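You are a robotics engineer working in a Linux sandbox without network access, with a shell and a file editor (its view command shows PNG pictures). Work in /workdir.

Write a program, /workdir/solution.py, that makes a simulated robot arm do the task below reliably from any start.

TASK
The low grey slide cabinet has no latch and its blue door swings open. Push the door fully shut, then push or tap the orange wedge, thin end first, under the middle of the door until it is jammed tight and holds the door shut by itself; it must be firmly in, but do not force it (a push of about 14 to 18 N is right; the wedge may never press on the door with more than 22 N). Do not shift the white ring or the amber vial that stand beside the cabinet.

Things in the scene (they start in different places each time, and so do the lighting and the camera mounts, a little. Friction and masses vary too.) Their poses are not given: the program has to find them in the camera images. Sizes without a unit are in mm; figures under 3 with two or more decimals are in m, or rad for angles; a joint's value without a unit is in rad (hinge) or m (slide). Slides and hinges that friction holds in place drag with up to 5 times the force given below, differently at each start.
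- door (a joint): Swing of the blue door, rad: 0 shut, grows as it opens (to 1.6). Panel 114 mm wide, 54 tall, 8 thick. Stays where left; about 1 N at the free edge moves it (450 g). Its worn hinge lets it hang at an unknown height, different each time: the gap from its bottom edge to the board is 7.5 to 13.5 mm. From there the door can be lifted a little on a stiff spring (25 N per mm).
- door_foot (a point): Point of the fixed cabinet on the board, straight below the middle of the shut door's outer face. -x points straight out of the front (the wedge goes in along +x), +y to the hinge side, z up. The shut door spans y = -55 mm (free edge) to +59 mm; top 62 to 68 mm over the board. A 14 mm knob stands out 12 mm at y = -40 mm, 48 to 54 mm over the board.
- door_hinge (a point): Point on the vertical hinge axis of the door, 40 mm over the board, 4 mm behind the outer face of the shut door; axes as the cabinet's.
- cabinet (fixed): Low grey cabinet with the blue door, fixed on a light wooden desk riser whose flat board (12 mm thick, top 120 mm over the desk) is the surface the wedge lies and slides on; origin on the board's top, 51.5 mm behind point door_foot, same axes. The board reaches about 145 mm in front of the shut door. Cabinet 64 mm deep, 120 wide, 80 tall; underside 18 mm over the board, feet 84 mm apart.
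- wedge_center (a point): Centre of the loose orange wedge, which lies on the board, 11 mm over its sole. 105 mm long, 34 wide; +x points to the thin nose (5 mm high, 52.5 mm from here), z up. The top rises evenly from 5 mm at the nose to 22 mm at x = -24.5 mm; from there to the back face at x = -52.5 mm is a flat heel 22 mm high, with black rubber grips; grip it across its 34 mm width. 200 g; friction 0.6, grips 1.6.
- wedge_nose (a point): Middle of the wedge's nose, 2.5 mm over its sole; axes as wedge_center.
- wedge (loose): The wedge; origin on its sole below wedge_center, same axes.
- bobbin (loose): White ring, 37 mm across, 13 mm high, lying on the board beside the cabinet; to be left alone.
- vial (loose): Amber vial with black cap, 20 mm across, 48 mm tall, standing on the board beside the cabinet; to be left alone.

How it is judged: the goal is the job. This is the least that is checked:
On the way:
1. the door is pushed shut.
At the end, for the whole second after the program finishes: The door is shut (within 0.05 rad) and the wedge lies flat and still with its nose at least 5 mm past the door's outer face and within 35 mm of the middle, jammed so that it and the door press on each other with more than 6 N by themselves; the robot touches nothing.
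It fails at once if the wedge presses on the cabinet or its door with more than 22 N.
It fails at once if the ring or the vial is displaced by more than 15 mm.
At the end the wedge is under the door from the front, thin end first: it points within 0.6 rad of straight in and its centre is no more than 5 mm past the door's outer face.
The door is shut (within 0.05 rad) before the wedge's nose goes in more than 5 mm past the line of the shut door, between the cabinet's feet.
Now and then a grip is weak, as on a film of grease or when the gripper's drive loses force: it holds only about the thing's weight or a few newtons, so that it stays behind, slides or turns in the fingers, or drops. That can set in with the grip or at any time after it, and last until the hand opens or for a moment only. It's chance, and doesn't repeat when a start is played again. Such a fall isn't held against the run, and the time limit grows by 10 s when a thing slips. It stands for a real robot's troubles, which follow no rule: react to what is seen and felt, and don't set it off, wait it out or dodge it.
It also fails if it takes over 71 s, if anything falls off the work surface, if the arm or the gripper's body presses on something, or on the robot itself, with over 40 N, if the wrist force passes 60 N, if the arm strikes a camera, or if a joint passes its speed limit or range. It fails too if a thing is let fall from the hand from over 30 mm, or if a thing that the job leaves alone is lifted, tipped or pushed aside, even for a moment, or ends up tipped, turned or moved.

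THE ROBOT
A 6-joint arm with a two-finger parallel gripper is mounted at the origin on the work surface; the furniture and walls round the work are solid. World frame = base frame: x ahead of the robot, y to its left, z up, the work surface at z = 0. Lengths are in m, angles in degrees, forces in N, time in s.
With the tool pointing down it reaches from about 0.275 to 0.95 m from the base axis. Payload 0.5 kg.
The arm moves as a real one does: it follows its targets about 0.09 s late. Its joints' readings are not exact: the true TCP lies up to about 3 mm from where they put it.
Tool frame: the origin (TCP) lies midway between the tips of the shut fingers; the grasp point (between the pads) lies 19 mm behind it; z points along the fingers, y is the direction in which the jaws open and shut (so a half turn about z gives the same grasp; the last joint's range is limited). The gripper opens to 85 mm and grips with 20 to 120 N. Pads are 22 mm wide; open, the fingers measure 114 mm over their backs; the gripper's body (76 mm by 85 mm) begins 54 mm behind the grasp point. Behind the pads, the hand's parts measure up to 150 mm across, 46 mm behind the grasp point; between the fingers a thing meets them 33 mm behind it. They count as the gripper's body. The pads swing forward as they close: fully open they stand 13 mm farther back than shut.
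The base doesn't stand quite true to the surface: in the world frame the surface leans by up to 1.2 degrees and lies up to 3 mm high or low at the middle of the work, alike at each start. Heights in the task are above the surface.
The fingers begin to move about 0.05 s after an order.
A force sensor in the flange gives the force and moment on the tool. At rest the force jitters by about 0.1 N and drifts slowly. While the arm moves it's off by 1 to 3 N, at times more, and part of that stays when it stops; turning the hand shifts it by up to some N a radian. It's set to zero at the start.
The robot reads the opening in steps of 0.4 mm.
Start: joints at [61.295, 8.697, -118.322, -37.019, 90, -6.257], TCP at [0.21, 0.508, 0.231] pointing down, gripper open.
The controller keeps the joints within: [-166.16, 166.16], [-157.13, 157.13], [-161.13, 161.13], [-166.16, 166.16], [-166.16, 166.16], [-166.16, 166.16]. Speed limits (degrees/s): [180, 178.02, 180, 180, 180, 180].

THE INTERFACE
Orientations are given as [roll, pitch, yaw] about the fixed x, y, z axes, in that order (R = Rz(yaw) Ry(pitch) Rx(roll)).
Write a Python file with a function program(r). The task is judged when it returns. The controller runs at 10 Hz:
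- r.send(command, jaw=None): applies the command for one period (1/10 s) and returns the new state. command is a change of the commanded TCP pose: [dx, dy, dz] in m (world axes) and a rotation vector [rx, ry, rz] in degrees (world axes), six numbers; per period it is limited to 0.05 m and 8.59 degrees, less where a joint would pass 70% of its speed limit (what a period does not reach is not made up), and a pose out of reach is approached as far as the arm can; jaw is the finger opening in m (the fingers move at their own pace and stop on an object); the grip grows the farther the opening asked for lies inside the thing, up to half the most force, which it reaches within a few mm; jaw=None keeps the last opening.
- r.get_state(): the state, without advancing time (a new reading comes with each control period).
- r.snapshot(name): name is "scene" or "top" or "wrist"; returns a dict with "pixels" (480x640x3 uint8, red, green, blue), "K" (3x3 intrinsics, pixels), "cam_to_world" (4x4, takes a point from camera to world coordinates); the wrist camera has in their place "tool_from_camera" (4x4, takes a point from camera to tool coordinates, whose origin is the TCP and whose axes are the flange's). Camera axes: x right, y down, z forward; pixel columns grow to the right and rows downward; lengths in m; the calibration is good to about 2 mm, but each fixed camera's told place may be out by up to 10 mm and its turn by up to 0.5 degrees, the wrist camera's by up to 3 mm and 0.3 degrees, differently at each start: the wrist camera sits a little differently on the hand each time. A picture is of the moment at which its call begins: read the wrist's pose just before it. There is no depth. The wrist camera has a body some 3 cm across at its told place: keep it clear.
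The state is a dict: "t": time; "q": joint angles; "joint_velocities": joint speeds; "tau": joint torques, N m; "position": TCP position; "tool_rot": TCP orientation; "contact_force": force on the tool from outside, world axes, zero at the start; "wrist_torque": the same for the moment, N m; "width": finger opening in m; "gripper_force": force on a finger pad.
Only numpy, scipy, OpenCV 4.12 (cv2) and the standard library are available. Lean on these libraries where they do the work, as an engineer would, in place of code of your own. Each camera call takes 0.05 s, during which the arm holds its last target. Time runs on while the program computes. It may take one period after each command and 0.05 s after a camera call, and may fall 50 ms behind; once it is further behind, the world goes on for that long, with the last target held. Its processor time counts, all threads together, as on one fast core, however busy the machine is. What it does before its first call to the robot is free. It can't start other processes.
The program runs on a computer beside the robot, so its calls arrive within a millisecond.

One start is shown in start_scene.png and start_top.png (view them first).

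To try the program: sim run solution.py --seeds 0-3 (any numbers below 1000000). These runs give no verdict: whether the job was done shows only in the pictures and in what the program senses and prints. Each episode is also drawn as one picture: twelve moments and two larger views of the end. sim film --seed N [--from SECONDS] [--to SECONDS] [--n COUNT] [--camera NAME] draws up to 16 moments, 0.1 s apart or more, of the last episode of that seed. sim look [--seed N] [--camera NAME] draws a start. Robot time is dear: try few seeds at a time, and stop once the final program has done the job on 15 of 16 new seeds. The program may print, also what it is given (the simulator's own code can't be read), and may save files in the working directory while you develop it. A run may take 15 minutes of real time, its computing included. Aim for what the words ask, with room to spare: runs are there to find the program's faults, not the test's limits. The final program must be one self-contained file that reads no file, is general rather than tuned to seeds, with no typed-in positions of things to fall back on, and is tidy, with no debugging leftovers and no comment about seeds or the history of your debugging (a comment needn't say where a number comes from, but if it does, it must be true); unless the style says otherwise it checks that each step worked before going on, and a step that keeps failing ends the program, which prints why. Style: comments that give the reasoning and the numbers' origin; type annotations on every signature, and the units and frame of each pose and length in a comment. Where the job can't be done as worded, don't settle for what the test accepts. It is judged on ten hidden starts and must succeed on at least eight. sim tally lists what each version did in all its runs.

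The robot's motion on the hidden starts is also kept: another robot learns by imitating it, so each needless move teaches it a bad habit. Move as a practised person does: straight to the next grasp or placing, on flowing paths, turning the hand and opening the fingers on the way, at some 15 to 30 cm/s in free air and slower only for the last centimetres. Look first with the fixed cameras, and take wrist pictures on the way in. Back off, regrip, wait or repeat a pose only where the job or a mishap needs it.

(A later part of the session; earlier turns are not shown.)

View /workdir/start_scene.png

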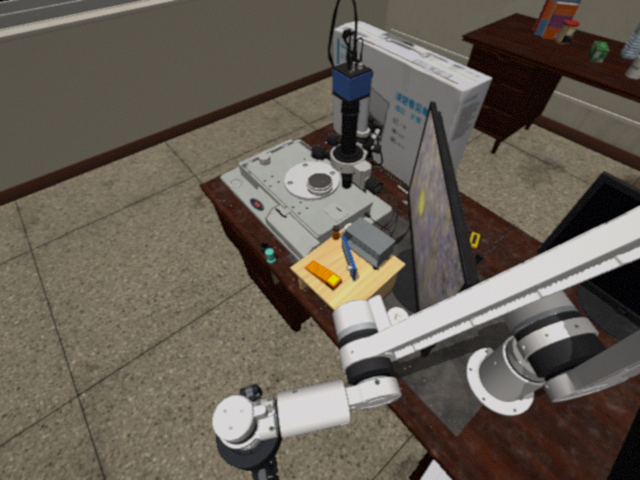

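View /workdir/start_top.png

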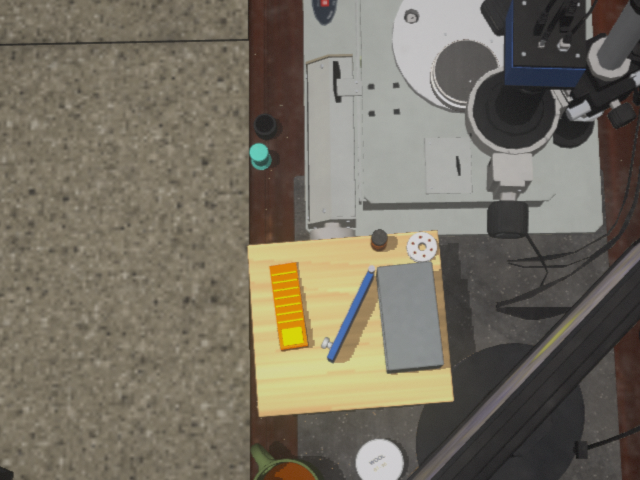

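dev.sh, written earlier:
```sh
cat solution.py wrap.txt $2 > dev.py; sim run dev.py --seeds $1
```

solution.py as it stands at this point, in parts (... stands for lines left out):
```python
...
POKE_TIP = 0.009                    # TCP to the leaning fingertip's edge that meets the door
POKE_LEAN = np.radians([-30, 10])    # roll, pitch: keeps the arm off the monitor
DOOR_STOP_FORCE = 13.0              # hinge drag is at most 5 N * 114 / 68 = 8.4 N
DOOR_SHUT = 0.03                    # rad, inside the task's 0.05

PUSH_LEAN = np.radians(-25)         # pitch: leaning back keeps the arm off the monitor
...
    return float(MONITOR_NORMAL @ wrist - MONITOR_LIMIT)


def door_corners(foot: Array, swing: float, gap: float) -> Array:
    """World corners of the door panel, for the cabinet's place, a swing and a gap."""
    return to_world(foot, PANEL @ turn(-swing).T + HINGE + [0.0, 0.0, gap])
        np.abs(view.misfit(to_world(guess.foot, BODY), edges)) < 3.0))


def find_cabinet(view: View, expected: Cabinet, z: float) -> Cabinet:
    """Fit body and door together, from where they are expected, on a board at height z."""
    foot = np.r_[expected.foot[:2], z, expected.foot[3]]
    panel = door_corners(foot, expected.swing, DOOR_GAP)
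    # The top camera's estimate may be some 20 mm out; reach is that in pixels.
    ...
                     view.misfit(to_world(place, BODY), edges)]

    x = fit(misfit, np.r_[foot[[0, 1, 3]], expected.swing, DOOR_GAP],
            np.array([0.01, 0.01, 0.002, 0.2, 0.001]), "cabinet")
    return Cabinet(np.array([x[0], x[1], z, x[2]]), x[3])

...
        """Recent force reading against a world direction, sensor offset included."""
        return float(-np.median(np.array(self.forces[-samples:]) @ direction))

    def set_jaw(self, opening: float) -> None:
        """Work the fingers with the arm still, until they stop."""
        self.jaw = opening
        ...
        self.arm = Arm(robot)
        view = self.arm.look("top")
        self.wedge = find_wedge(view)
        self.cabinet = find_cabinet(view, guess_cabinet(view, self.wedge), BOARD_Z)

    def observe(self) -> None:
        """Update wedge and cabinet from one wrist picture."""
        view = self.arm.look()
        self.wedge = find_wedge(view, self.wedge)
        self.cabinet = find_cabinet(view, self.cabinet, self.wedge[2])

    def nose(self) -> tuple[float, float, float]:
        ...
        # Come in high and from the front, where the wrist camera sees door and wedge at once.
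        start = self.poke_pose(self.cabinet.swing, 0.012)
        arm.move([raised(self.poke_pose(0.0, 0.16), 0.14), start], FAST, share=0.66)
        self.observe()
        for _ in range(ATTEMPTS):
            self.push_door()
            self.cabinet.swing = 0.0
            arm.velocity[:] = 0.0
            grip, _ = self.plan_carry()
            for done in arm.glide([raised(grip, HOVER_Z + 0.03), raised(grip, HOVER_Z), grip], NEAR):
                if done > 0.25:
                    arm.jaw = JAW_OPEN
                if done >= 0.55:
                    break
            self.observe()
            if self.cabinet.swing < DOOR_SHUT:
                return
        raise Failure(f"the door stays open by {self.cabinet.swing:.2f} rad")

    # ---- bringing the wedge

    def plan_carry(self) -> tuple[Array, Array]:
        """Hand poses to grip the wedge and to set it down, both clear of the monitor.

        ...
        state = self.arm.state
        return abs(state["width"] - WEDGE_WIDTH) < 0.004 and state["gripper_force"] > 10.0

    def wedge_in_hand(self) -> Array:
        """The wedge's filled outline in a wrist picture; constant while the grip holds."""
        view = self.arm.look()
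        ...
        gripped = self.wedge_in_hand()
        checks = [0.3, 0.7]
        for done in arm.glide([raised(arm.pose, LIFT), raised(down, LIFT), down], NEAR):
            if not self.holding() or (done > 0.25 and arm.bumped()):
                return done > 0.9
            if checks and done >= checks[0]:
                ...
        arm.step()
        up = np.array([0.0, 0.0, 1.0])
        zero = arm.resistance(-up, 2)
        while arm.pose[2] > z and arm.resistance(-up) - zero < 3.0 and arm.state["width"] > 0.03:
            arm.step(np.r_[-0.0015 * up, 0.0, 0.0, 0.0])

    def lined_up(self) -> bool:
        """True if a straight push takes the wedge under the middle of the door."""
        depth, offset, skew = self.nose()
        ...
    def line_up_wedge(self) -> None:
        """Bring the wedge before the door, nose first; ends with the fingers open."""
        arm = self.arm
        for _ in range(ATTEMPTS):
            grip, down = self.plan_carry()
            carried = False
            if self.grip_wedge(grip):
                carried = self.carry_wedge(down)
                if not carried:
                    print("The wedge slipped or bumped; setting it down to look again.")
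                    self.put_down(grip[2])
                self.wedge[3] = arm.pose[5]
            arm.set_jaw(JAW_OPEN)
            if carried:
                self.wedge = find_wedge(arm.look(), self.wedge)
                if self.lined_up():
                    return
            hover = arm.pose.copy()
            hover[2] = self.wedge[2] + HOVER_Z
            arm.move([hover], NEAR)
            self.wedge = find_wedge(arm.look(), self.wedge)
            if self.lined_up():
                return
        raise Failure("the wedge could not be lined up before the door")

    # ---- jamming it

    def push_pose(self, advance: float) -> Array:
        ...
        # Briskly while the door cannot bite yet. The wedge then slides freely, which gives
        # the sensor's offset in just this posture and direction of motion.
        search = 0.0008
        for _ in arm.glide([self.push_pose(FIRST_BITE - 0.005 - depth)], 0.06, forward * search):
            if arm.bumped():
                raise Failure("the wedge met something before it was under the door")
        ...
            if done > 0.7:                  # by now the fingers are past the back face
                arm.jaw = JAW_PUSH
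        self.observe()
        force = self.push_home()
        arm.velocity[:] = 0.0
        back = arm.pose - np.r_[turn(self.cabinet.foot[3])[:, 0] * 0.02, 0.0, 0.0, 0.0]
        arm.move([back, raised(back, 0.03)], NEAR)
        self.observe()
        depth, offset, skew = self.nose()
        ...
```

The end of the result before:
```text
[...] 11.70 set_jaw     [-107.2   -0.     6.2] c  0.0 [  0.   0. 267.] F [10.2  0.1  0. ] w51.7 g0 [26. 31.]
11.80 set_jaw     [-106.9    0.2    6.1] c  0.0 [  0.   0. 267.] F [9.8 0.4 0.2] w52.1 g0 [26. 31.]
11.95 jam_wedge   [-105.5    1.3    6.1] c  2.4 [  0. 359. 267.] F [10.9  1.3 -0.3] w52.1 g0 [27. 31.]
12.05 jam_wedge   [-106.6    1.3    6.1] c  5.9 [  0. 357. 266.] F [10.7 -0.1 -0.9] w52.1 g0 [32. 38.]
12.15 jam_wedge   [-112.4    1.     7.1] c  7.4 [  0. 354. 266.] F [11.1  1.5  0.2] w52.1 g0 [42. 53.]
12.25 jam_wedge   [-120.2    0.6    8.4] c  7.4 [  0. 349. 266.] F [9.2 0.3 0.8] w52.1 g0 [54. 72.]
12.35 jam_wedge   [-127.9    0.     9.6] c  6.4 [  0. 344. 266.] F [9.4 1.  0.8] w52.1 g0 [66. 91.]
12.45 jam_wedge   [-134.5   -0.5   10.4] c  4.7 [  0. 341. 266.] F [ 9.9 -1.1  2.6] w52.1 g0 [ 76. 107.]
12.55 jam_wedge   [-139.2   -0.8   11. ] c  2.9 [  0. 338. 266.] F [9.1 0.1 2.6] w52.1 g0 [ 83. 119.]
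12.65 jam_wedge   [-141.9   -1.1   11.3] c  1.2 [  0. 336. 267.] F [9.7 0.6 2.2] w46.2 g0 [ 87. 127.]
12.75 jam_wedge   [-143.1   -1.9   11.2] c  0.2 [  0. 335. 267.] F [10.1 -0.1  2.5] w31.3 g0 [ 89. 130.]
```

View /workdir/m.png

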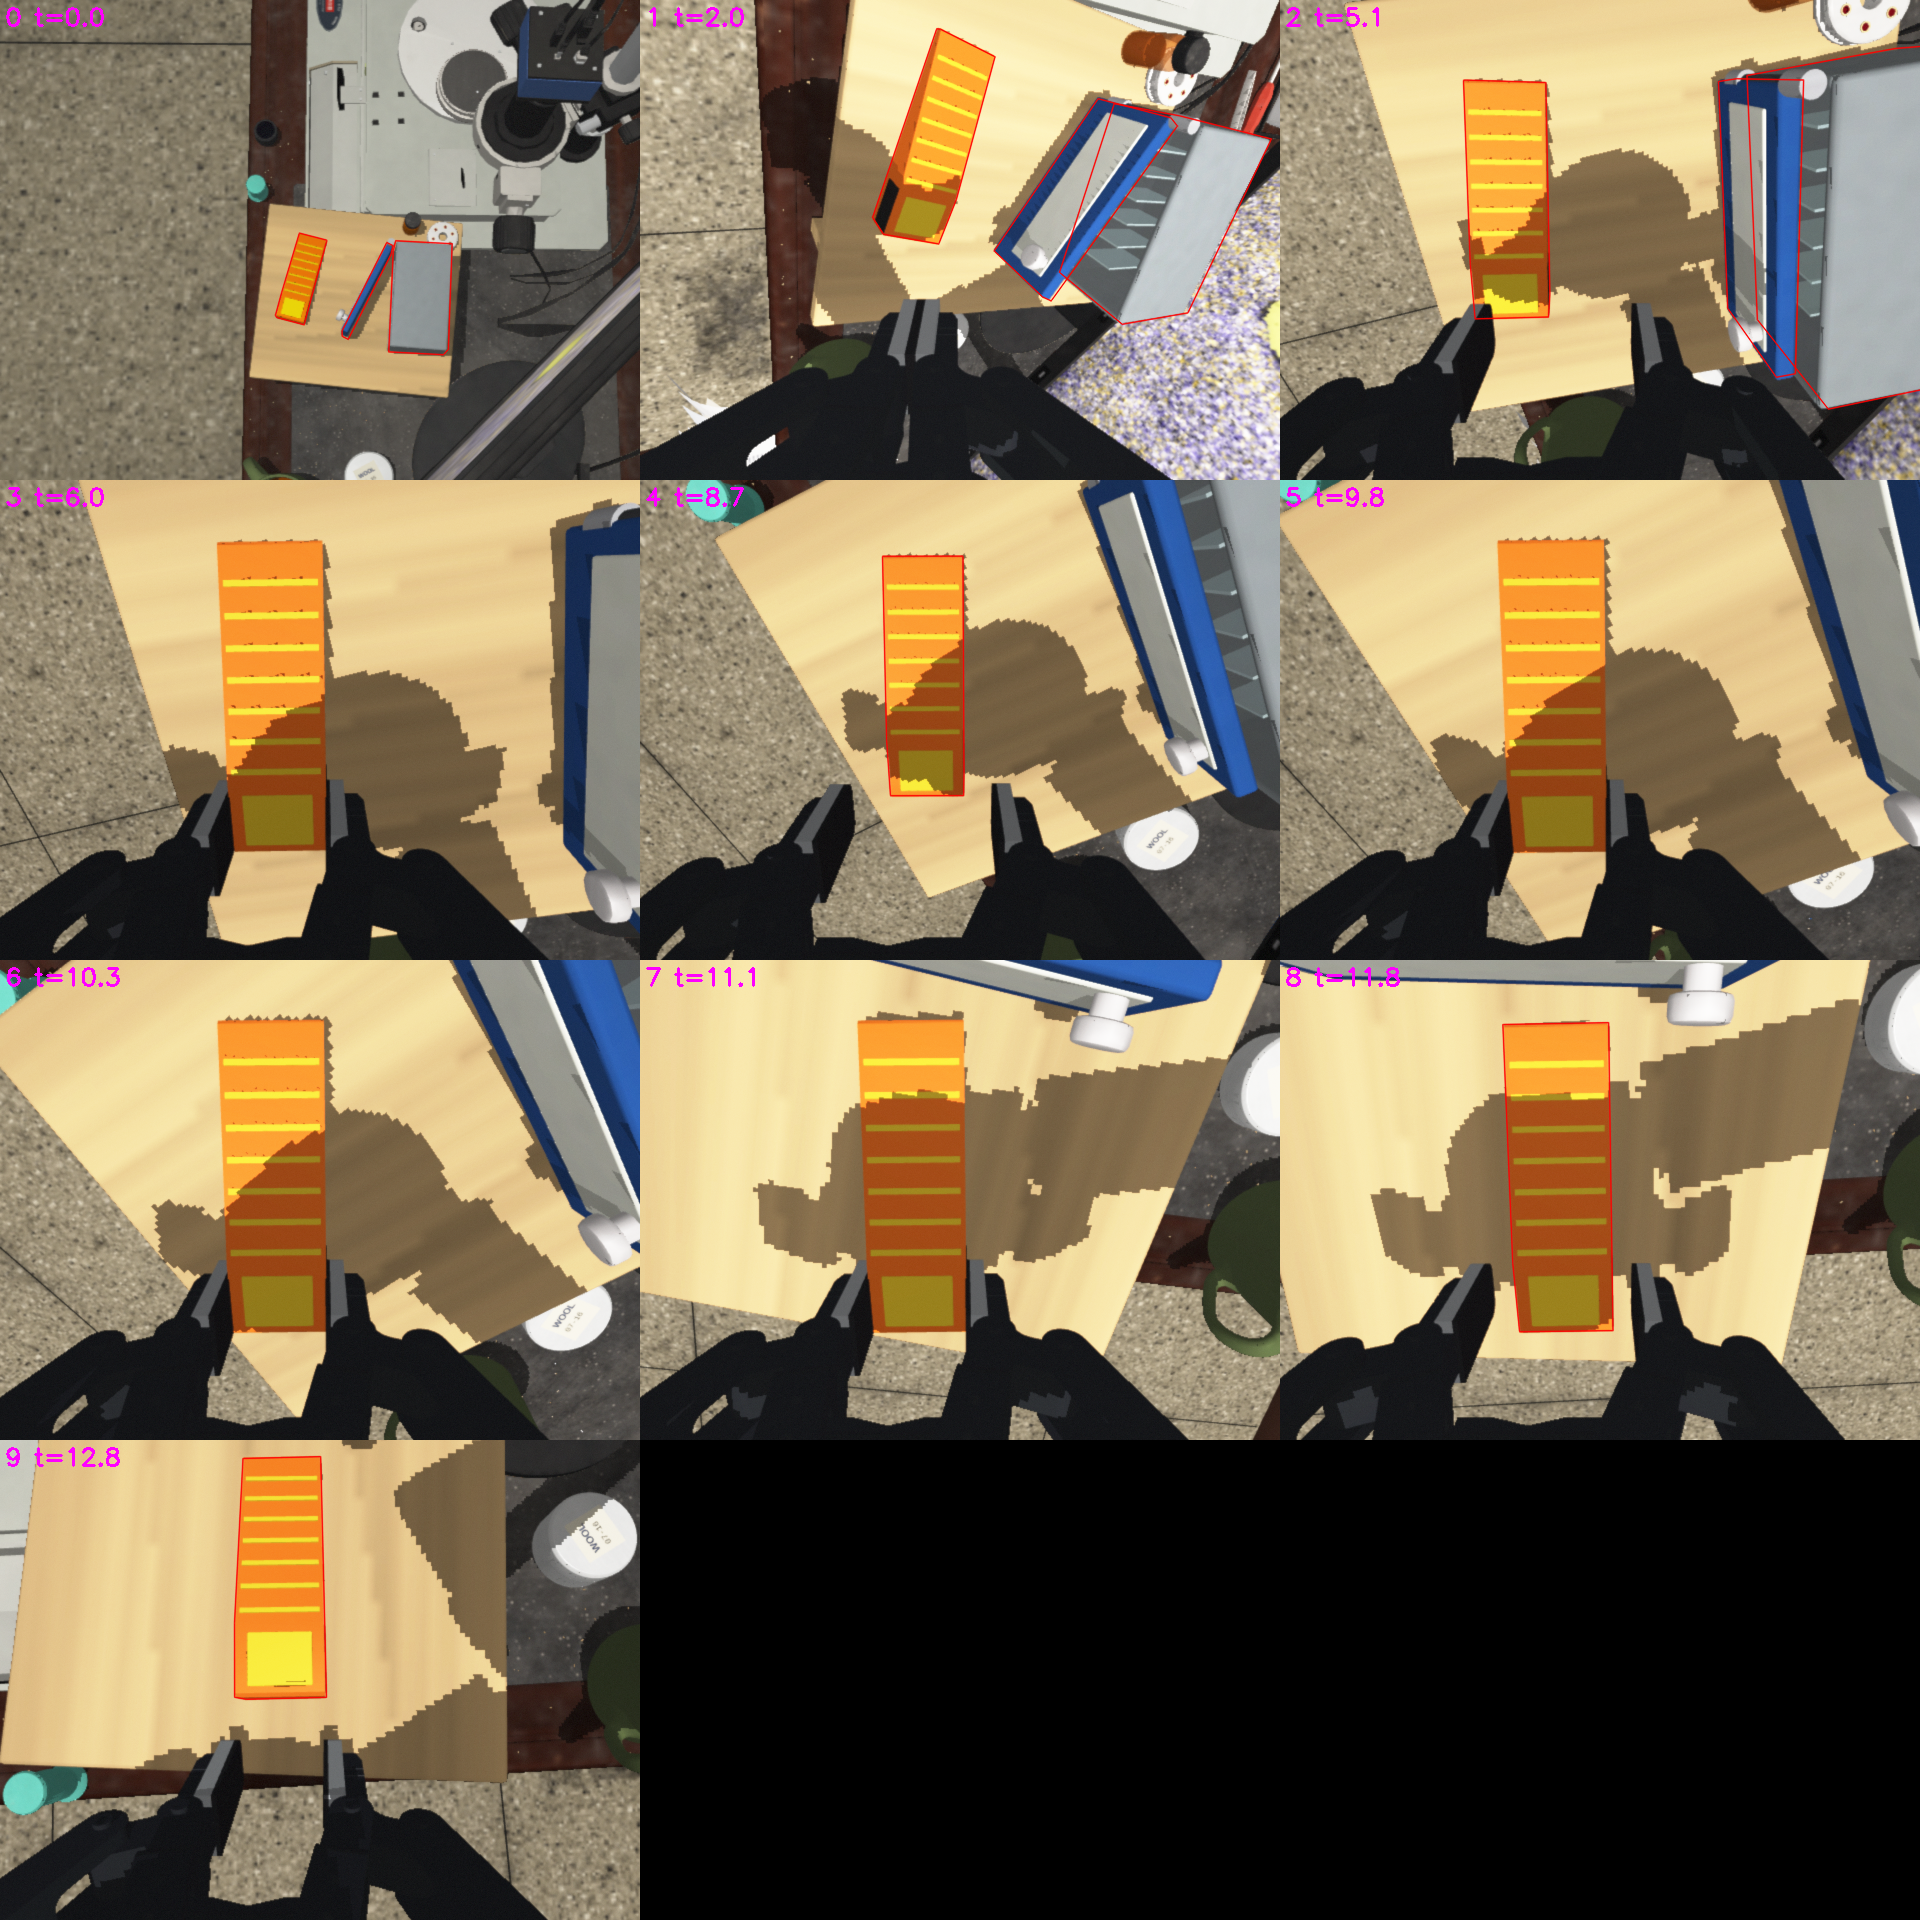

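```bash
cd /workdir; python3 - <<'E'
s=open('solution.py').read()
def rep(a,b,n=1):
    global s
    assert s.count(a)>=1,a
    s=s.replace(a,b)
def between(a,b,new):
    global s
    i=s.index(a);j=s.index(b,i);s=s[:i]+new+s[j:]
rep('''def find_cabinet(view: View, expected: Cabinet, z: float) -> Cabinet:
    """Fit body and door together, from where they are expected, on a board at height z."""
''','''def find_cabinet(view: View, expected: Cabinet, z: float, yaw_spread: float) -> Cabinet:
    """Fit body and door together, from where they are expected, on a board at height z."""
''')
rep("np.array([0.01, 0.01, 0.002, 0.2, 0.001])","np.array([0.01, 0.01, yaw_spread, 0.2, 0.001])")
rep("guess_cabinet(view, self.wedge), BOARD_Z)","guess_cabinet(view, self.wedge), BOARD_Z, 0.1)")
rep('''        self.cabinet = find_cabinet(view, self.cabinet, self.wedge[2])''','''        # The top camera saw the whole body and gave the best yaw, so that is held.
        self.cabinet = find_cabinet(view, self.cabinet, self.wedge[2], 0.0002)''')
rep("DOOR_SHUT = 0.03 ","DOOR_SHUT = 0.04 ")
between("    def plan_carry","    def wedge_in_hand",'''    def grip_pose(self) -> Array:
        """Hand pose round the heel, leaning towards the nose no more than the monitor demands."""
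        return first_clear([hand_at(self.wedge, [HEEL_X, 0.0, GRIP_Z], pitch=lean)
                            for lean in np.radians(range(0, 17, 2))])

    def set_down_pose(self, grip: Array) -> Array:
        """Hand pose that leaves the gripped wedge facing the middle of the door.

        After the turn the grip's lean points at the monitor, so the wedge is set down short
        of the door by as much as that takes. At 55 mm its centre of mass is still 27 mm
        inside the board's edge; if even that is too near, it lands heel first, by a few degrees.
        """
        height = grip[2] - self.cabinet.foot[2] + 0.001
        return first_clear([
            hand_at(self.cabinet.foot, [HEEL_X - WEDGE_HALF - short, 0.0, height],
                    pitch=grip[4] - tilt)
            for tilt, short in product(np.radians([0, 3, 6]), np.arange(0.015, 0.056, 0.005))])

    def grip_wedge(self, grip: Array) -> bool:
        """Come down round the heel and close; True if the heel is firmly between the pads."""
        arm = self.arm
        arm.jaw = JAW_OPEN
        for _ in arm.glide([raised(grip, 0.6 * (arm.pose[2] - grip[2])), grip], 0.12):
            if arm.bumped():
                return False
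        # The pads swing forward as they squeeze; rise with them, or they keep the wedge
        # pressed onto the board with some 20 N.
        arm.jaw = JAW_GRIP
        for rise in (0.0004, 0.0008, 0.0012):
            arm.step(raised(np.zeros(6), rise))
        return self.firm()

    def between_pads(self) -> bool:
        """True if the fingers have closed on something as wide as the wedge."""
        return abs(self.arm.state["width"] - WEDGE_WIDTH) < 0.004

    def firm(self) -> bool:
        """True if the wedge is held with at least half of the usual 60 N."""
        return self.between_pads() and self.arm.state["gripper_force"] > 30.0

''')
rep('''def door_corners(''','''def first_clear(poses: Sequence[Array]) -> Array:
    """The first hand pose with the full margin to the monitor, or else the roomiest."""
    pose = max(poses, key=lambda pose: min(monitor_room(pose), MONITOR_MARGIN))
    if monitor_room(pose) < 0.0:
        raise Failure("the arm cannot get there without touching the monitor")
    return pose


def door_corners(''')
rep("grip, _ = self.plan_carry()","grip = self.grip_pose()")
rep("if not self.holding() or","if not self.firm() or")
between("        while arm.pose[2] > z and","    def lined_up",'''        while arm.pose[2] > z and arm.resistance(-up) - zero < 4.0 and self.between_pads():
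            arm.step(raised(np.zeros(6), max(-0.002, z - arm.pose[2] - 1e-6)))

''')
between("        for _ in range(ATTEMPTS):\n            grip, down","    # ---- jamming it",'''        for _ in range(ATTEMPTS):
            grip = self.grip_pose()
            if not self.grip_wedge(grip):
                print("The grip did not take; looking again.")
            elif not self.carry_wedge(self.set_down_pose(grip)):
                print("The wedge is slipping; setting it down to look again.")
                self.put_down(grip[2])
            straddled = self.between_pads()
            arm.open_jaw()
            if not straddled:               # it may lie anywhere under the hand: look from above
                arm.move([raised(arm.pose, self.wedge[2] + HOVER_Z - arm.pose[2])], NEAR)
            self.wedge[3] = arm.pose[5]
            self.wedge = find_wedge(arm.look(), self.wedge)
            if self.lined_up():
                return
        raise Failure("the wedge could not be lined up before the door")

''')
between("    def set_jaw","    def look",'''    def open_jaw(self) -> None:
        """Let go with the arm still; the fingers need two periods to clear the heel."""
        self.jaw = JAW_OPEN
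        self.step()
        self.step()

''')
rep('''        self.observe()
        force = self.push_home()''','''        force = self.push_home()''')
rep("* 0.02, 0.0, 0.0, 0.0]\n        arm.move([back, raised(back, 0.03)], NEAR)","* 0.015, 0.0, 0.0, 0.0]\n        arm.move([back, raised(back, HOVER_Z)], NEAR)")
rep("FIRST_BITE - 0.005 - depth","FIRST_BITE - 0.007 - depth")
open('solution.py','w').write(s)
E
sh dev.sh 0; python3 an.py 2 "grip_wedge carry_wedge open_jaw jam_wedge push_home put_down line_up_wedge"
```

View /workdir/m.png

```text
seed 0: ran (21.6 s)
  peaks (forces smoothed over 0.04 s; joint_speed as a share of its limit): {'wrist_N': 20.03, 'joint_speed': 0.4}
  printed:
    Pushed with 16.1 N: nose 38 mm in, -1 mm off the middle, skew 0.03 rad, door at -0.004 rad.
    log 2
seed 0 drawn, picture: /workdir/pics/film_31_0.png
1 run
0 0.0 wedge [ 0.5137  0.1717  0.12   -0.2561] 0.25 0.016
0 0.0 cabinet [ 0.4858  0.0754  0.12   -1.6477  0.3995  0.0102] 0.51 0.036
1 2.05 wedge [ 0.503   0.1672  0.1231 -0.2568] 0.34 0.012
1 2.05 cabinet [ 0.4741  0.0689  0.1231 -1.6476  0.417   0.0122] 0.74 0.036
2 5.0 wedge [ 0.5026  0.1692  0.1228 -0.2528] 0.48 0.024
2 5.0 cabinet [ 0.4754  0.0717  0.1228 -1.6476  0.0021  0.0108] 0.53 0.06
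6 8.3 wedge [ 0.4791  0.1411  0.1232 -1.6245] 0.37 0.016
7 20.25 wedge [ 0.4752  0.09    0.1189 -1.6182] 0.25 0.024
7 20.25 cabinet [ 0.4762  0.0749  0.1189 -1.6476 -0.0038  0.0112] 0.51 0.052
 5.15 grip_wedge  [-86.5 -15.7  53.9] c  7.7 [357.   1. 346.] F [ 5.8  3.  -0.7] w52.1 g0 [34. 23.]
 5.25 grip_wedge  [-91.6 -15.5  49.1] c  8.5 [358.   0. 346.] F [6.9 4.5 0.8] w52.1 g0 [30. 22.]
 5.35 grip_wedge  [-95.4 -16.3  41.1] c  9.6 [359.   0. 346.] F [4.7 4.8 1.6] w52.1 g0 [25. 20.]
 5.45 grip_wedge  [-98.  -16.7  31.6] c 10.0 [359.   0. 345.] F [4.9 4.1 0.8] w52.1 g0 [22. 20.]
 5.55 grip_wedge  [-99.3 -17.1  21.7] c  8.4 [  0.   0. 345.] F [4.5 4.4 1.5] w52.1 g0 [19. 20.]
 5.65 grip_wedge  [-100.1  -17.6   13.5] c  3.7 [  0.   0. 345.] F [5.  3.8 0.5] w52.1 g0 [17. 20.]
 5.75 grip_wedge  [-101.1  -18.2    9.4] c  0.4 [  0.   0. 345.] F [ 5.2  4.8 -0.1] w46.2 g0 [17. 20.]
 5.85 grip_wedge  [-102.7  -18.1    9.7] c  0.8 [  0.   0. 345.] F [ 8.4 -4.1 16.8] w32.8 g60 [17. 21.]
 5.95 grip_wedge  [-102.7  -18.1    9.8] c  1.2 [  0.   0. 345.] F [ 8.6  0.4 10.7] w32.8 g60 [17. 21.]
 6.10 carry_wedge [-102.7  -18.4    9.8] c  1.3 [  0.   0. 345.] F [3.8 7.9 2.8] w32.4 g59 [17. 21.]
 6.20 carry_wedge [-102.3  -20.    10. ] c  1.5 [  0.   0. 345.] F [ 4.7  5.7 -0.8] w32.4 g59 [17. 21.]
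 6.30 carry_wedge [-102.2  -21.    11.1] c  1.6 [  0.   0. 344.] F [ 5.4  4.1 -2.5] w32.4 g60 [17. 20.]
 6.40 carry_wedge [-102.4  -20.7   13. ] c  1.6 [  0.   0. 343.] F [ 5.3  4.3 -3.1] w32.4 g60 [18. 20.]
 6.50 carry_wedge [-102.7  -19.8   15. ] c  1.6 [  0.   0. 340.] F [ 5.6  3.6 -2.9] w32.4 g60 [19. 21.]
 6.60 carry_wedge [-102.9  -19.    16.4] c  1.6 [  0.   0. 336.] F [ 6.5  4.1 -2.8] w32.4 g60 [19. 22.]
 6.75 carry_wedge [-103.3  -17.9   17.6] c  1.6 [  0.   0. 331.] F [ 6.4  4.3 -2.3] w32.4 g60 [20. 23.]
 6.85 carry_wedge [-103.6  -17.    18.4] c  1.6 [  0.   0. 326.] F [ 6.8  5.2 -1.7] w32.4 g60 [21. 24.]
 6.95 carry_wedge [-104.1  -15.4   19.5] c  1.6 [  0.   0. 319.] F [ 7.4  3.3 -2. ] w32.4 g60 [23. 25.]
 7.05 carry_wedge [-104.7  -13.7   20.8] c  1.7 [  0.   0. 312.] F [ 8.6  3.6 -1.9] w32.4 g60 [24. 26.]
 7.15 carry_wedge [-105.3  -11.9   22.1] c  1.8 [  0.   0. 305.] F [ 7.9  3.5 -1.2] w32.4 g60 [25. 27.]
 7.25 carry_wedge [-105.8  -10.3   22. ] c  1.9 [  0.   0. 297.] F [ 8.7  2.1 -3.4] w32.4 g60 [26. 29.]
 7.35 carry_wedge [-105.8   -9.    20.8] c  1.9 [  0.   0. 290.] F [ 9.   3.1 -1.3] w32.4 g60 [27. 30.]
 7.45 carry_wedge [-105.6   -8.    19.2] c  1.9 [  0.   0. 284.] F [ 8.6  1.5 -2.1] w32.4 g60 [27. 31.]
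 7.60 carry_wedge [-105.5   -6.8   17.4] c  1.9 [  0.   0. 278.] F [ 9.6  1.3 -2.5] w32.4 g60 [28. 32.]
 7.70 carry_wedge [-105.6   -5.8   16.2] c  1.8 [  0.   0. 274.] F [ 9.5  0.7 -2.6] w32.4 g60 [28. 32.]
 7.80 carry_wedge [-105.5   -5.    14.5] c  1.7 [  0.   0. 270.] F [ 9.4  0.9 -2. ] w32.4 g60 [28. 33.]
 7.90 carry_wedge [-105.5   -4.5   12.9] c  1.4 [  0.   0. 268.] F [ 9.3  0.4 -1.8] w32.4 g60 [28. 33.]
 8.00 carry_wedge [-105.4   -3.7   11.6] c  1.0 [  0.   0. 267.] F [10.  -0.2 -1.9] w32.4 g60 [28. 33.]
 8.10 carry_wedge [-104.7   -2.4   10.5] c  0.4 [  0.   0. 266.] F [ 9.4  0.6 -1.8] w32.4 g60 [28. 34.]
 8.20 open_jaw    [-104.1   -1.2   10.2] c  0.0 [  0.   0. 266.] F [10.1  0.   0.3] w38.6 g0 [29. 34.]
 8.30 open_jaw    [-103.8   -0.3   10.4] c  0.0 [  0.   0. 266.] F [10.1  0.4  0.2] w51.7 g0 [29. 34.]
 8.45 jam_wedge   [-102.3    0.9   10.4] c  2.4 [  0. 359. 265.] F [10.5 -0.1  0.8] w52.1 g0 [29. 35.]
 8.55 jam_wedge   [-103.3    1.    10.4] c  5.9 [  0. 357. 265.] F [11.3  0.3 -0.3] w52.1 g0 [34. 42.]
 8.65 jam_wedge   [-109.1    0.7   11.3] c  7.4 [  0. 354. 265.] F [13.1  0.5 -0.7] w52.1 g0 [45. 57.]
 8.75 jam_wedge   [-116.9    0.4   12.6] c  7.4 [  0. 349. 265.] F [10.1  1.6  1.2] w52.1 g0 [58. 76.]
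 8.85 jam_wedge   [-124.7   -0.    13.7] c  6.4 [  0. 344. 265.] F [ 9.8 -0.5  0.3] w52.1 g0 [70. 96.]
 8.95 jam_wedge   [-131.3   -0.4   14.5] c  4.7 [  0. 341. 265.] F [11.1 -1.3  1.2] w52.1 g0 [ 80. 112.]
 9.05 jam_wedge   [-136.    -0.7   15.1] c  2.9 [  0. 338. 265.] F [10.7 -0.3  1.9] w52.1 g0 [ 87. 125.]
 9.15 jam_wedge   [-138.7   -1.    15.3] c  1.2 [  0. 336. 265.] F [9.9 0.9 2.2] w46.2 g0 [ 91. 132.]
 9.25 jam_wedge   [-139.9   -1.8   15.2] c  0.2 [  0. 335. 265.] F [10.1  0.4  2.3] w31.3 g0 [ 93. 135.]
 9.35 push_home   [-140.    -2.4   15.2] c  0.9 [  0. 335. 265.] F [10.1  0.9  2. ] w16.4 g0 [ 93. 136.]
 9.45 push_home   [-139.6   -2.3   15.3] c  2.8 [  0. 335. 265.] F [10.1  0.5  2. ] w12.0 g0 [ 93. 136.]
 9.55 push_home   [-139.    -2.4   15.1] c  4.2 [  0. 335. 266.] F [9.5 0.6 2.1] w12.0 g0 [ 93. 136.]
 9.65 push_home   [-134.8   -3.1   13.7] c  5.0 [  0. 335. 266.] F [10.3  1.   2.5] w12.0 g0 [ 91. 132.]
 9.75 push_home   [-128.7   -3.7   13.7] c  5.4 [  0. 335. 266.] F [10.1  0.2  2. ] w12.0 g0 [ 88. 127.]
 9.85 push_home   [-122.9   -3.4   14.5] c  5.2 [  0. 335. 266.] F [8.7 1.  2. ] w12.0 g0 [ 85. 122.]
 9.95 push_home   [-117.4   -3.4   14.8] c  4.6 [  0. 335. 266.] F [8.3 0.2 1.2] w12.0 g0 [ 82. 117.]
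10.05 push_home   [-112.7   -3.4   14.9] c  3.4 [  0. 335. 266.] F [7.8 0.1 1. ] w12.0 g0 [ 80. 113.]
10.15 push_home   [-109.4   -3.3   14.9] c  1.8 [  0. 335. 266.] F [8.  0.7 1. ] w12.0 g0 [ 79. 110.]
10.25 push_home   [-107.7   -3.3   15. ] c  0.8 [  0. 335. 266.] F [ 8.6 -0.2  1.6] w12.0 g0 [ 78. 109.]
10.35 push_home   [-106.9   -3.2   15. ] c  0.8 [  0. 335. 266.] F [8.9 0.4 1.2] w12.0 g0 [ 77. 108.]
10.45 push_home   [-106.2   -3.2   15. ] c  0.8 [  0. 335. 266.] F [8.1 0.3 1. ] w12.0 g0 [ 77. 107.]
10.55 push_home   [-105.4   -3.2   15. ] c  0.8 [  0. 335. 266.] F [8.2 0.5 1.5] w12.0 g0 [ 77. 107.]
10.65 push_home   [-104.5   -3.2   15. ] c  0.8 [  0. 335. 266.] F [8.5 0.7 1.7] w12.0 g0 [ 76. 106.]
10.75 push_home   [-103.7   -3.2   15. ] c  0.8 [  0. 335. 266.] F [ 8.5 -0.   1.6] w12.0 g0 [ 76. 105.]
10.85 push_home   [-102.9   -3.2   15. ] c  0.8 [  0. 335. 266.] F [8.5 0.2 1.3] w12.0 g0 [ 75. 105.]
10.95 push_home   [-102.1   -3.2   15. ] c  0.8 [  0. 335. 266.] F [8.4 0.6 1.2] w12.0 g0 [ 75. 104.]
11.05 push_home   [-101.3   -3.2   15. ] c  0.8 [  0. 335. 266.] F [8.3 0.8 1.2] w12.0 g0 [ 75. 103.]
11.15 push_home   [-100.5   -3.2   15. ] c  0.8 [  0. 335. 266.] F [8.5 0.1 0.7] w12.0 g0 [ 74. 103.]
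11.25 push_home   [-99.7  -3.2  15. ] c  0.8 [  0. 335. 266.] F [8.6 0.2 1.1] w12.0 g0 [ 74. 102.]
11.35 push_home   [-98.9  -3.2  15. ] c  0.8 [  0. 335. 266.] F [ 8.4 -0.1  1.1] w12.0 g0 [ 74. 101.]
11.45 push_home   [-98.1  -3.2  15. ] c  0.8 [  0. 335. 266.] F [8.5 0.1 0.9] w12.0 g0 [ 73. 101.]
11.55 push_home   [-97.3  -3.2  15. ] c  0.8 [  0. 335. 266.] F [8.  0.6 1.3] w12.0 g0 [ 73. 100.]
11.65 push_home   [-96.5  -3.2  15. ] c  0.8 [  0. 335. 266.] F [8.2 0.4 1.8] w12.0 g0 [ 72. 100.]
11.75 push_home   [-95.7  -3.2  15. ] c  0.8 [  0. 335. 266.] F [9.  0.7 1.4] w12.0 g0 [72. 99.]
11.85 push_home   [-94.9  -3.2  15. ] c  0.8 [  0. 335. 266.] F [8.7 0.4 1.4] w12.0 g0 [72. 98.]
11.95 push_home   [-94.1  -3.2  15. ] c  0.8 [  0. 335. 266.] F [8.5 1.2 0.9] w12.0 g0 [71. 98.]
12.05 push_home   [-93.3  -3.2  15. ] c  0.8 [  0. 335. 266.] F [8.5 0.2 0.9] w12.0 g0 [71. 97.]
12.15 push_home   [-92.5  -3.2  15. ] c  0.8 [  0. 335. 266.] F [8.5 0.9 1.2] w12.0 g0 [70. 96.]
12.25 push_home   [-91.7  -3.2  15. ] c  0.8 [  0. 335. 266.] F [8.  0.5 1.3] w12.0 g0 [70. 96.]
12.35 push_home   [-90.9  -3.2  15. ] c  0.8 [  0. 335. 266.] F [8.1 0.5 1.3] w12.0 g0 [70. 95.]
12.45 push_home   [-90.1  -3.2  15. ] c  0.8 [  0. 335. 266.] F [ 8.4 -0.1  1.6] w12.0 g0 [69. 94.]
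12.55 push_home   [-89.3  -3.2  15. ] c  0.8 [  0. 335. 266.] F [8.2 0.5 1.7] w12.0 g0 [69. 94.]
12.65 push_home   [-88.5  -3.2  15. ] c  0.8 [  0. 335. 266.] F [8.2 0.7 1.5] w12.0 g0 [68. 93.]
12.75 push_home   [-87.7  -3.2  15. ] c  0.8 [  0. 335. 266.] F [8.5 0.  1.7] w12.0 g0 [68. 92.]
12.85 push_home   [-86.9  -3.2  15. ] c  0.8 [  0. 335. 266.] F [8.4 0.3 1.5] w12.0 g0 [68. 92.]
12.95 push_home   [-86.1  -3.2  15. ] c  0.8 [  0. 335. 266.] F [8.8 0.3 1.4] w12.0 g0 [67. 91.]
13.05 push_home   [-85.3  -3.2  15. ] c  0.8 [  0. 335. 266.] F [8.7 0.7 1.5] w12.0 g0 [67. 90.]
13.15 push_home   [-84.5  -3.2  15. ] c  0.8 [  0. 335. 266.] F [8.6 0.9 1.3] w12.0 g0 [67. 90.]
13.25 push_home   [-83.7  -3.2  15. ] c  0.8 [  0. 335. 266.] F [8.5 0.3 1.4] w12.0 g0 [66. 89.]
13.35 push_home   [-82.9  -3.2  15. ] c  0.8 [  0. 335. 266.] F [8.6 0.4 1.7] w12.0 g0 [66. 88.]
13.45 push_home   [-82.1  -3.2  15. ] c  0.8 [  0. 335. 266.] F [ 7.9 -0.3  1.8] w12.0 g0 [65. 88.]
13.55 push_home   [-81.3  -3.2  15.1] c  0.8 [  0. 335. 266.] F [8.1 0.3 1.3] w12.0 g1 [65. 87.]
13.65 push_home   [-80.6  -3.2  15.1] c  0.8 [  0. 335. 266.] F [6.6 0.2 1. ] w12.0 g1 [65. 87.]
13.75 push_home   [-79.9  -3.1  15.1] c  0.8 [  0. 335. 266.] F [7.2 0.3 1.4] w12.0 g1 [64. 86.]
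13.85 push_home   [-79.4  -3.1  15.2] c  0.8 [  0. 335. 266.] F [5.  0.3 1.2] w12.0 g2 [64. 85.]
13.95 push_home   [-78.8  -3.1  15.2] c  0.5 [  0. 335. 266.] F [ 4.2 -0.4  1.6] w12.0 g2 [64. 85.]
14.05 push_home   [-78.4  -3.1  15.2] c  0.4 [  0. 335. 266.] F [ 3.3 -0.3  1.3] w12.0 g3 [63. 85.]
14.15 push_home   [-78.2  -3.1  15.3] c  0.4 [  0. 335. 266.] F [ 2.2 -0.2  1.4] w12.0 g3 [63. 84.]
14.25 push_home   [-77.9  -3.   15.3] c  0.4 [  0. 335. 266.] F [ 2.5 -0.2  1.7] w12.0 g3 [63. 84.]
14.35 push_home   [-77.7  -3.   15.4] c  0.4 [  0. 335. 266.] F [ 2.  -0.1  1.6] w12.0 g4 [63. 84.]
14.45 push_home   [-77.4  -3.   15.4] c  0.4 [  0. 335. 266.] F [ 1.9 -0.3  1.5] w12.0 g4 [63. 83.]
14.55 push_home   [-77.2  -3.   15.4] c  0.4 [  0. 335. 266.] F [ 1.3 -0.3  1.5] w12.0 g4 [63. 83.]
14.65 push_home   [-77.   -3.   15.5] c  0.3 [  0. 335. 266.] F [ 0.8 -0.3  1.3] w12.0 g4 [62. 83.]
14.75 push_home   [-76.8  -3.   15.5] c  0.3 [  0. 335. 266.] F [ 0.5 -0.5  1.3] w12.0 g5 [62. 83.]
14.85 push_home   [-76.7  -3.   15.5] c  0.3 [  0. 335. 266.] F [-0.2 -0.4  1.5] w12.0 g5 [62. 83.]
14.95 push_home   [-76.4  -3.   15.5] c  0.3 [  0. 335. 266.] F [-0.4 -0.4  1. ] w12.0 g5 [62. 82.]
15.05 push_home   [-76.2  -3.   15.5] c  0.3 [  0. 335. 266.] F [-0.7 -0.3  1.6] w12.0 g5 [62. 82.]
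15.15 push_home   [-76.2  -3.   15.6] c  0.3 [  0. 335. 266.] F [-1.4 -1.   1.3] w12.0 g5 [62. 82.]
15.25 push_home   [-76.   -3.   15.5] c  0.2 [  0. 335. 266.] F [-1.1 -0.2  1.6] w12.0 g5 [62. 82.]
15.35 push_home   [-75.8  -3.   15.5] c  0.2 [  0. 335. 266.] F [-0.8 -0.3  1.5] w12.0 g5 [62. 82.]
15.45 push_home   [-75.7  -3.   15.5] c  0.2 [  0. 335. 266.] F [-2.1 -0.4  1.4] w12.0 g6 [62. 82.]
15.55 push_home   [-75.5  -3.   15.6] c  0.2 [  0. 335. 266.] F [-0.7 -0.4  0.9] w12.0 g5 [61. 81.]
15.65 push_home   [-75.4  -3.   15.6] c  0.3 [  0. 335. 266.] F [-2.  -0.1  1.2] w12.0 g6 [61. 81.]
15.75 push_home   [-75.4  -3.   15.6] c  0.2 [  0. 335. 266.] F [-2.8 -0.2  1.1] w12.0 g6 [61. 81.]
15.85 push_home   [-75.1  -3.   15.5] c  0.2 [  0. 335. 266.] F [-2.7 -0.4  1.4] w12.0 g6 [61. 81.]
15.95 push_home   [-75.1  -3.   15.6] c  0.2 [  0. 335. 266.] F [-3.6 -0.6  1.3] w12.0 g6 [61. 81.]
16.05 push_home   [-75.1  -3.   15.6] c  0.1 [  0. 335. 266.] F [-3.6 -1.   1.2] w12.0 g6 [61. 81.]
16.15 push_home   [-74.9  -3.   15.6] c  0.1 [  0. 335. 266.] F [-2.2 -0.5  0.9] w12.0 g6 [61. 81.]
16.25 push_home   [-74.8  -3.   15.6] c  0.2 [  0. 335. 266.] F [-3.4 -0.5  1.1] w12.0 g6 [61. 81.]
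16.35 push_home   [-74.7  -3.   15.6] c  0.1 [  0. 335. 266.] F [-4.2 -0.9  1.4] w12.0 g7 [61. 80.]
16.45 push_home   [-74.7  -3.   15.6] c  0.1 [  0. 335. 266.] F [-4.3 -1.   1.2] w12.0 g7 [61. 80.]
16.55 push_home   [-74.5  -3.1  15.6] c  0.1 [  0. 335. 266.] F [-3.5 -0.6  1.3] w12.0 g6 [61. 80.]
16.65 push_home   [-74.4  -3.1  15.6] c  0.1 [  0. 335. 266.] F [-4.  -0.6  1.4] w12.0 g7 [61. 80.]
16.75 push_home   [-74.4  -3.   15.6] c  0.1 [  0. 335. 266.] F [-4.5 -1.3  1.2] w12.0 g7 [61. 80.]
16.85 push_home   [-74.3  -3.   15.6] c  0.1 [  0. 335. 266.] F [-4.9 -1.2  1.3] w12.0 g7 [61. 80.]
16.95 push_home   [-74.3  -3.1  15.6] c  0.1 [  0. 335. 266.] F [-4.6 -0.6  1.3] w12.0 g7 [61. 80.]
17.05 push_home   [-74.3  -3.1  15.6] c  0.1 [  0. 335. 266.] F [-4.5 -0.6  1.2] w12.0 g7 [61. 80.]
17.15 push_home   [-74.2  -3.1  15.6] c  0.1 [  0. 335. 266.] F [-3.7 -0.9  1.2] w12.0 g7 [60. 80.]
17.25 push_home   [-73.9  -3.1  15.5] c  0.1 [  0. 335. 266.] F [-4.6 -1.2  1.2] w12.0 g7 [60. 80.]
17.35 push_home   [-73.9  -3.1  15.6] c  0.1 [  0. 335. 266.] F [-4.7 -0.7  0.9] w12.0 g7 [60. 80.]
17.45 push_home   [-73.9  -3.1  15.6] c  0.1 [  0. 335. 266.] F [-5.  -1.   1.3] w12.0 g7 [60. 80.]
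17.55 push_home   [-73.9  -3.1  15.6] c  0.1 [  0. 335. 266.] F [-5.1 -0.7  0.9] w12.0 g7 [60. 80.]
17.65 push_home   [-73.9  -3.1  15.6] c  0.1 [  0. 335. 266.] F [-5.  -1.   0.7] w12.0 g7 [60. 79.]
17.75 push_home   [-73.9  -3.1  15.6] c  0.1 [  0. 335. 266.] F [-5.4 -1.1  0.9] w12.0 g8 [60. 79.]
17.85 push_home   [-73.8  -3.1  15.6] c  0.1 [  0. 335. 266.] F [-5.7 -1.1  0.5] w12.0 g8 [60. 79.]
17.95 push_home   [-73.8  -3.1  15.6] c  0.1 [  0. 335. 266.] F [-5.9 -1.1  0.9] w12.0 g8 [60. 79.]
18.05 push_home   [-73.8  -3.1  15.7] c  0.1 [  0. 335. 266.] F [-5.8 -0.9  1.1] w12.0 g8 [60. 79.]
18.15 push_home   [-73.8  -3.1  15.6] c  0.1 [  0. 335. 266.] F [-5.8 -0.7  1.1] w12.0 g8 [60. 79.]
18.25 push_home   [-73.6  -3.1  15.6] c  0.1 [  0. 335. 266.] F [-3.2 -1.   1. ] w12.0 g7 [60. 79.]
18.35 push_home   [-73.4  -3.1  15.5] c  0.1 [  0. 335. 266.] F [-5.  -0.5  0.9] w12.0 g7 [60. 79.]
18.45 push_home   [-73.4  -3.1  15.6] c  0.1 [  0. 335. 266.] F [-5.1 -1.1  1.2] w12.0 g7 [60. 79.]
18.55 push_home   [-73.4  -3.   15.6] c  0.1 [  0. 335. 266.] F [-5.6 -0.9  1.3] w12.0 g8 [60. 79.]
18.65 push_home   [-73.4  -3.   15.6] c  0.1 [  0. 335. 266.] F [-5.9 -1.   1. ] w12.0 g8 [60. 79.]
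18.75 push_home   [-73.4  -3.   15.6] c  0.1 [  0. 335. 266.] F [-5.8 -1.2  1.2] w12.0 g8 [60. 79.]
18.85 push_home   [-73.4  -3.   15.6] c  0.1 [  0. 335. 266.] F [-5.6 -0.7  1.3] w12.0 g8 [60. 79.]
18.95 push_home   [-73.3  -3.1  15.5] c  0.1 [  0. 335. 266.] F [-6.1 -0.5  1.2] w12.0 g8 [60. 79.]
19.05 push_home   [-73.3  -3.1  15.5] c  0.1 [  0. 335. 266.] F [-6.  -0.3  1.4] w12.0 g8 [60. 79.]
19.15 push_home   [-73.3  -3.   15.5] c  0.1 [  0. 335. 266.] F [-6.4 -0.3  1.4] w12.0 g8 [60. 79.]
19.25 push_home   [-73.3  -3.1  15.5] c  0.1 [  0. 335. 266.] F [-6.5 -0.6  1.5] w12.0 g8 [60. 79.]
19.35 push_home   [-73.3  -3.   15.5] c  0.1 [  0. 335. 266.] F [-6.6 -0.7  1.4] w12.0 g8 [60. 79.]
19.45 jam_wedge   [-73.3  -3.1  15.5] c  1.0 [  0. 335. 266.] F [-6.5 -0.9  1.7] w12.0 g8 [60. 79.]
19.55 jam_wedge   [-73.3  -3.1  15.7] c  2.8 [  0. 335. 266.] F [-5.5 -0.3  0.5] w12.0 g8 [60. 79.]
19.65 jam_wedge   [-72.6  -4.4  16. ] c  4.7 [  0. 335. 266.] F [-1.4  1.9 -0.9] w12.0 g5 [60. 79.]
19.75 jam_wedge   [-72.8  -5.8  18.5] c  6.8 [  0. 335. 266.] F [ 5.3  0.1 -2. ] w12.0 g2 [61. 80.]
19.85 jam_wedge   [-73.6  -5.4  25.1] c  8.7 [  0. 335. 266.] F [10.8 -0.3  0.6] w12.0 g0 [64. 82.]
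19.95 jam_wedge   [-77.   -3.8  35.3] c  9.8 [  0. 335. 265.] F [11.   0.1  2. ] w12.0 g0 [68. 85.]
20.05 jam_wedge   [-80.3  -3.   46.2] c  9.6 [  0. 335. 265.] F [10.6  0.2  0.9] w12.0 g0 [73. 87.]
20.15 jam_wedge   [-82.4  -2.8  56. ] c  7.6 [  0. 335. 266.] F [10.8  0.9  2.6] w12.0 g0 [76. 88.]
20.25 jam_wedge   [-83.5  -2.7  63.1] c  3.2 [  0. 335. 266.] F [9.8 0.3 2. ] w12.0 g0 [79. 89.]
```

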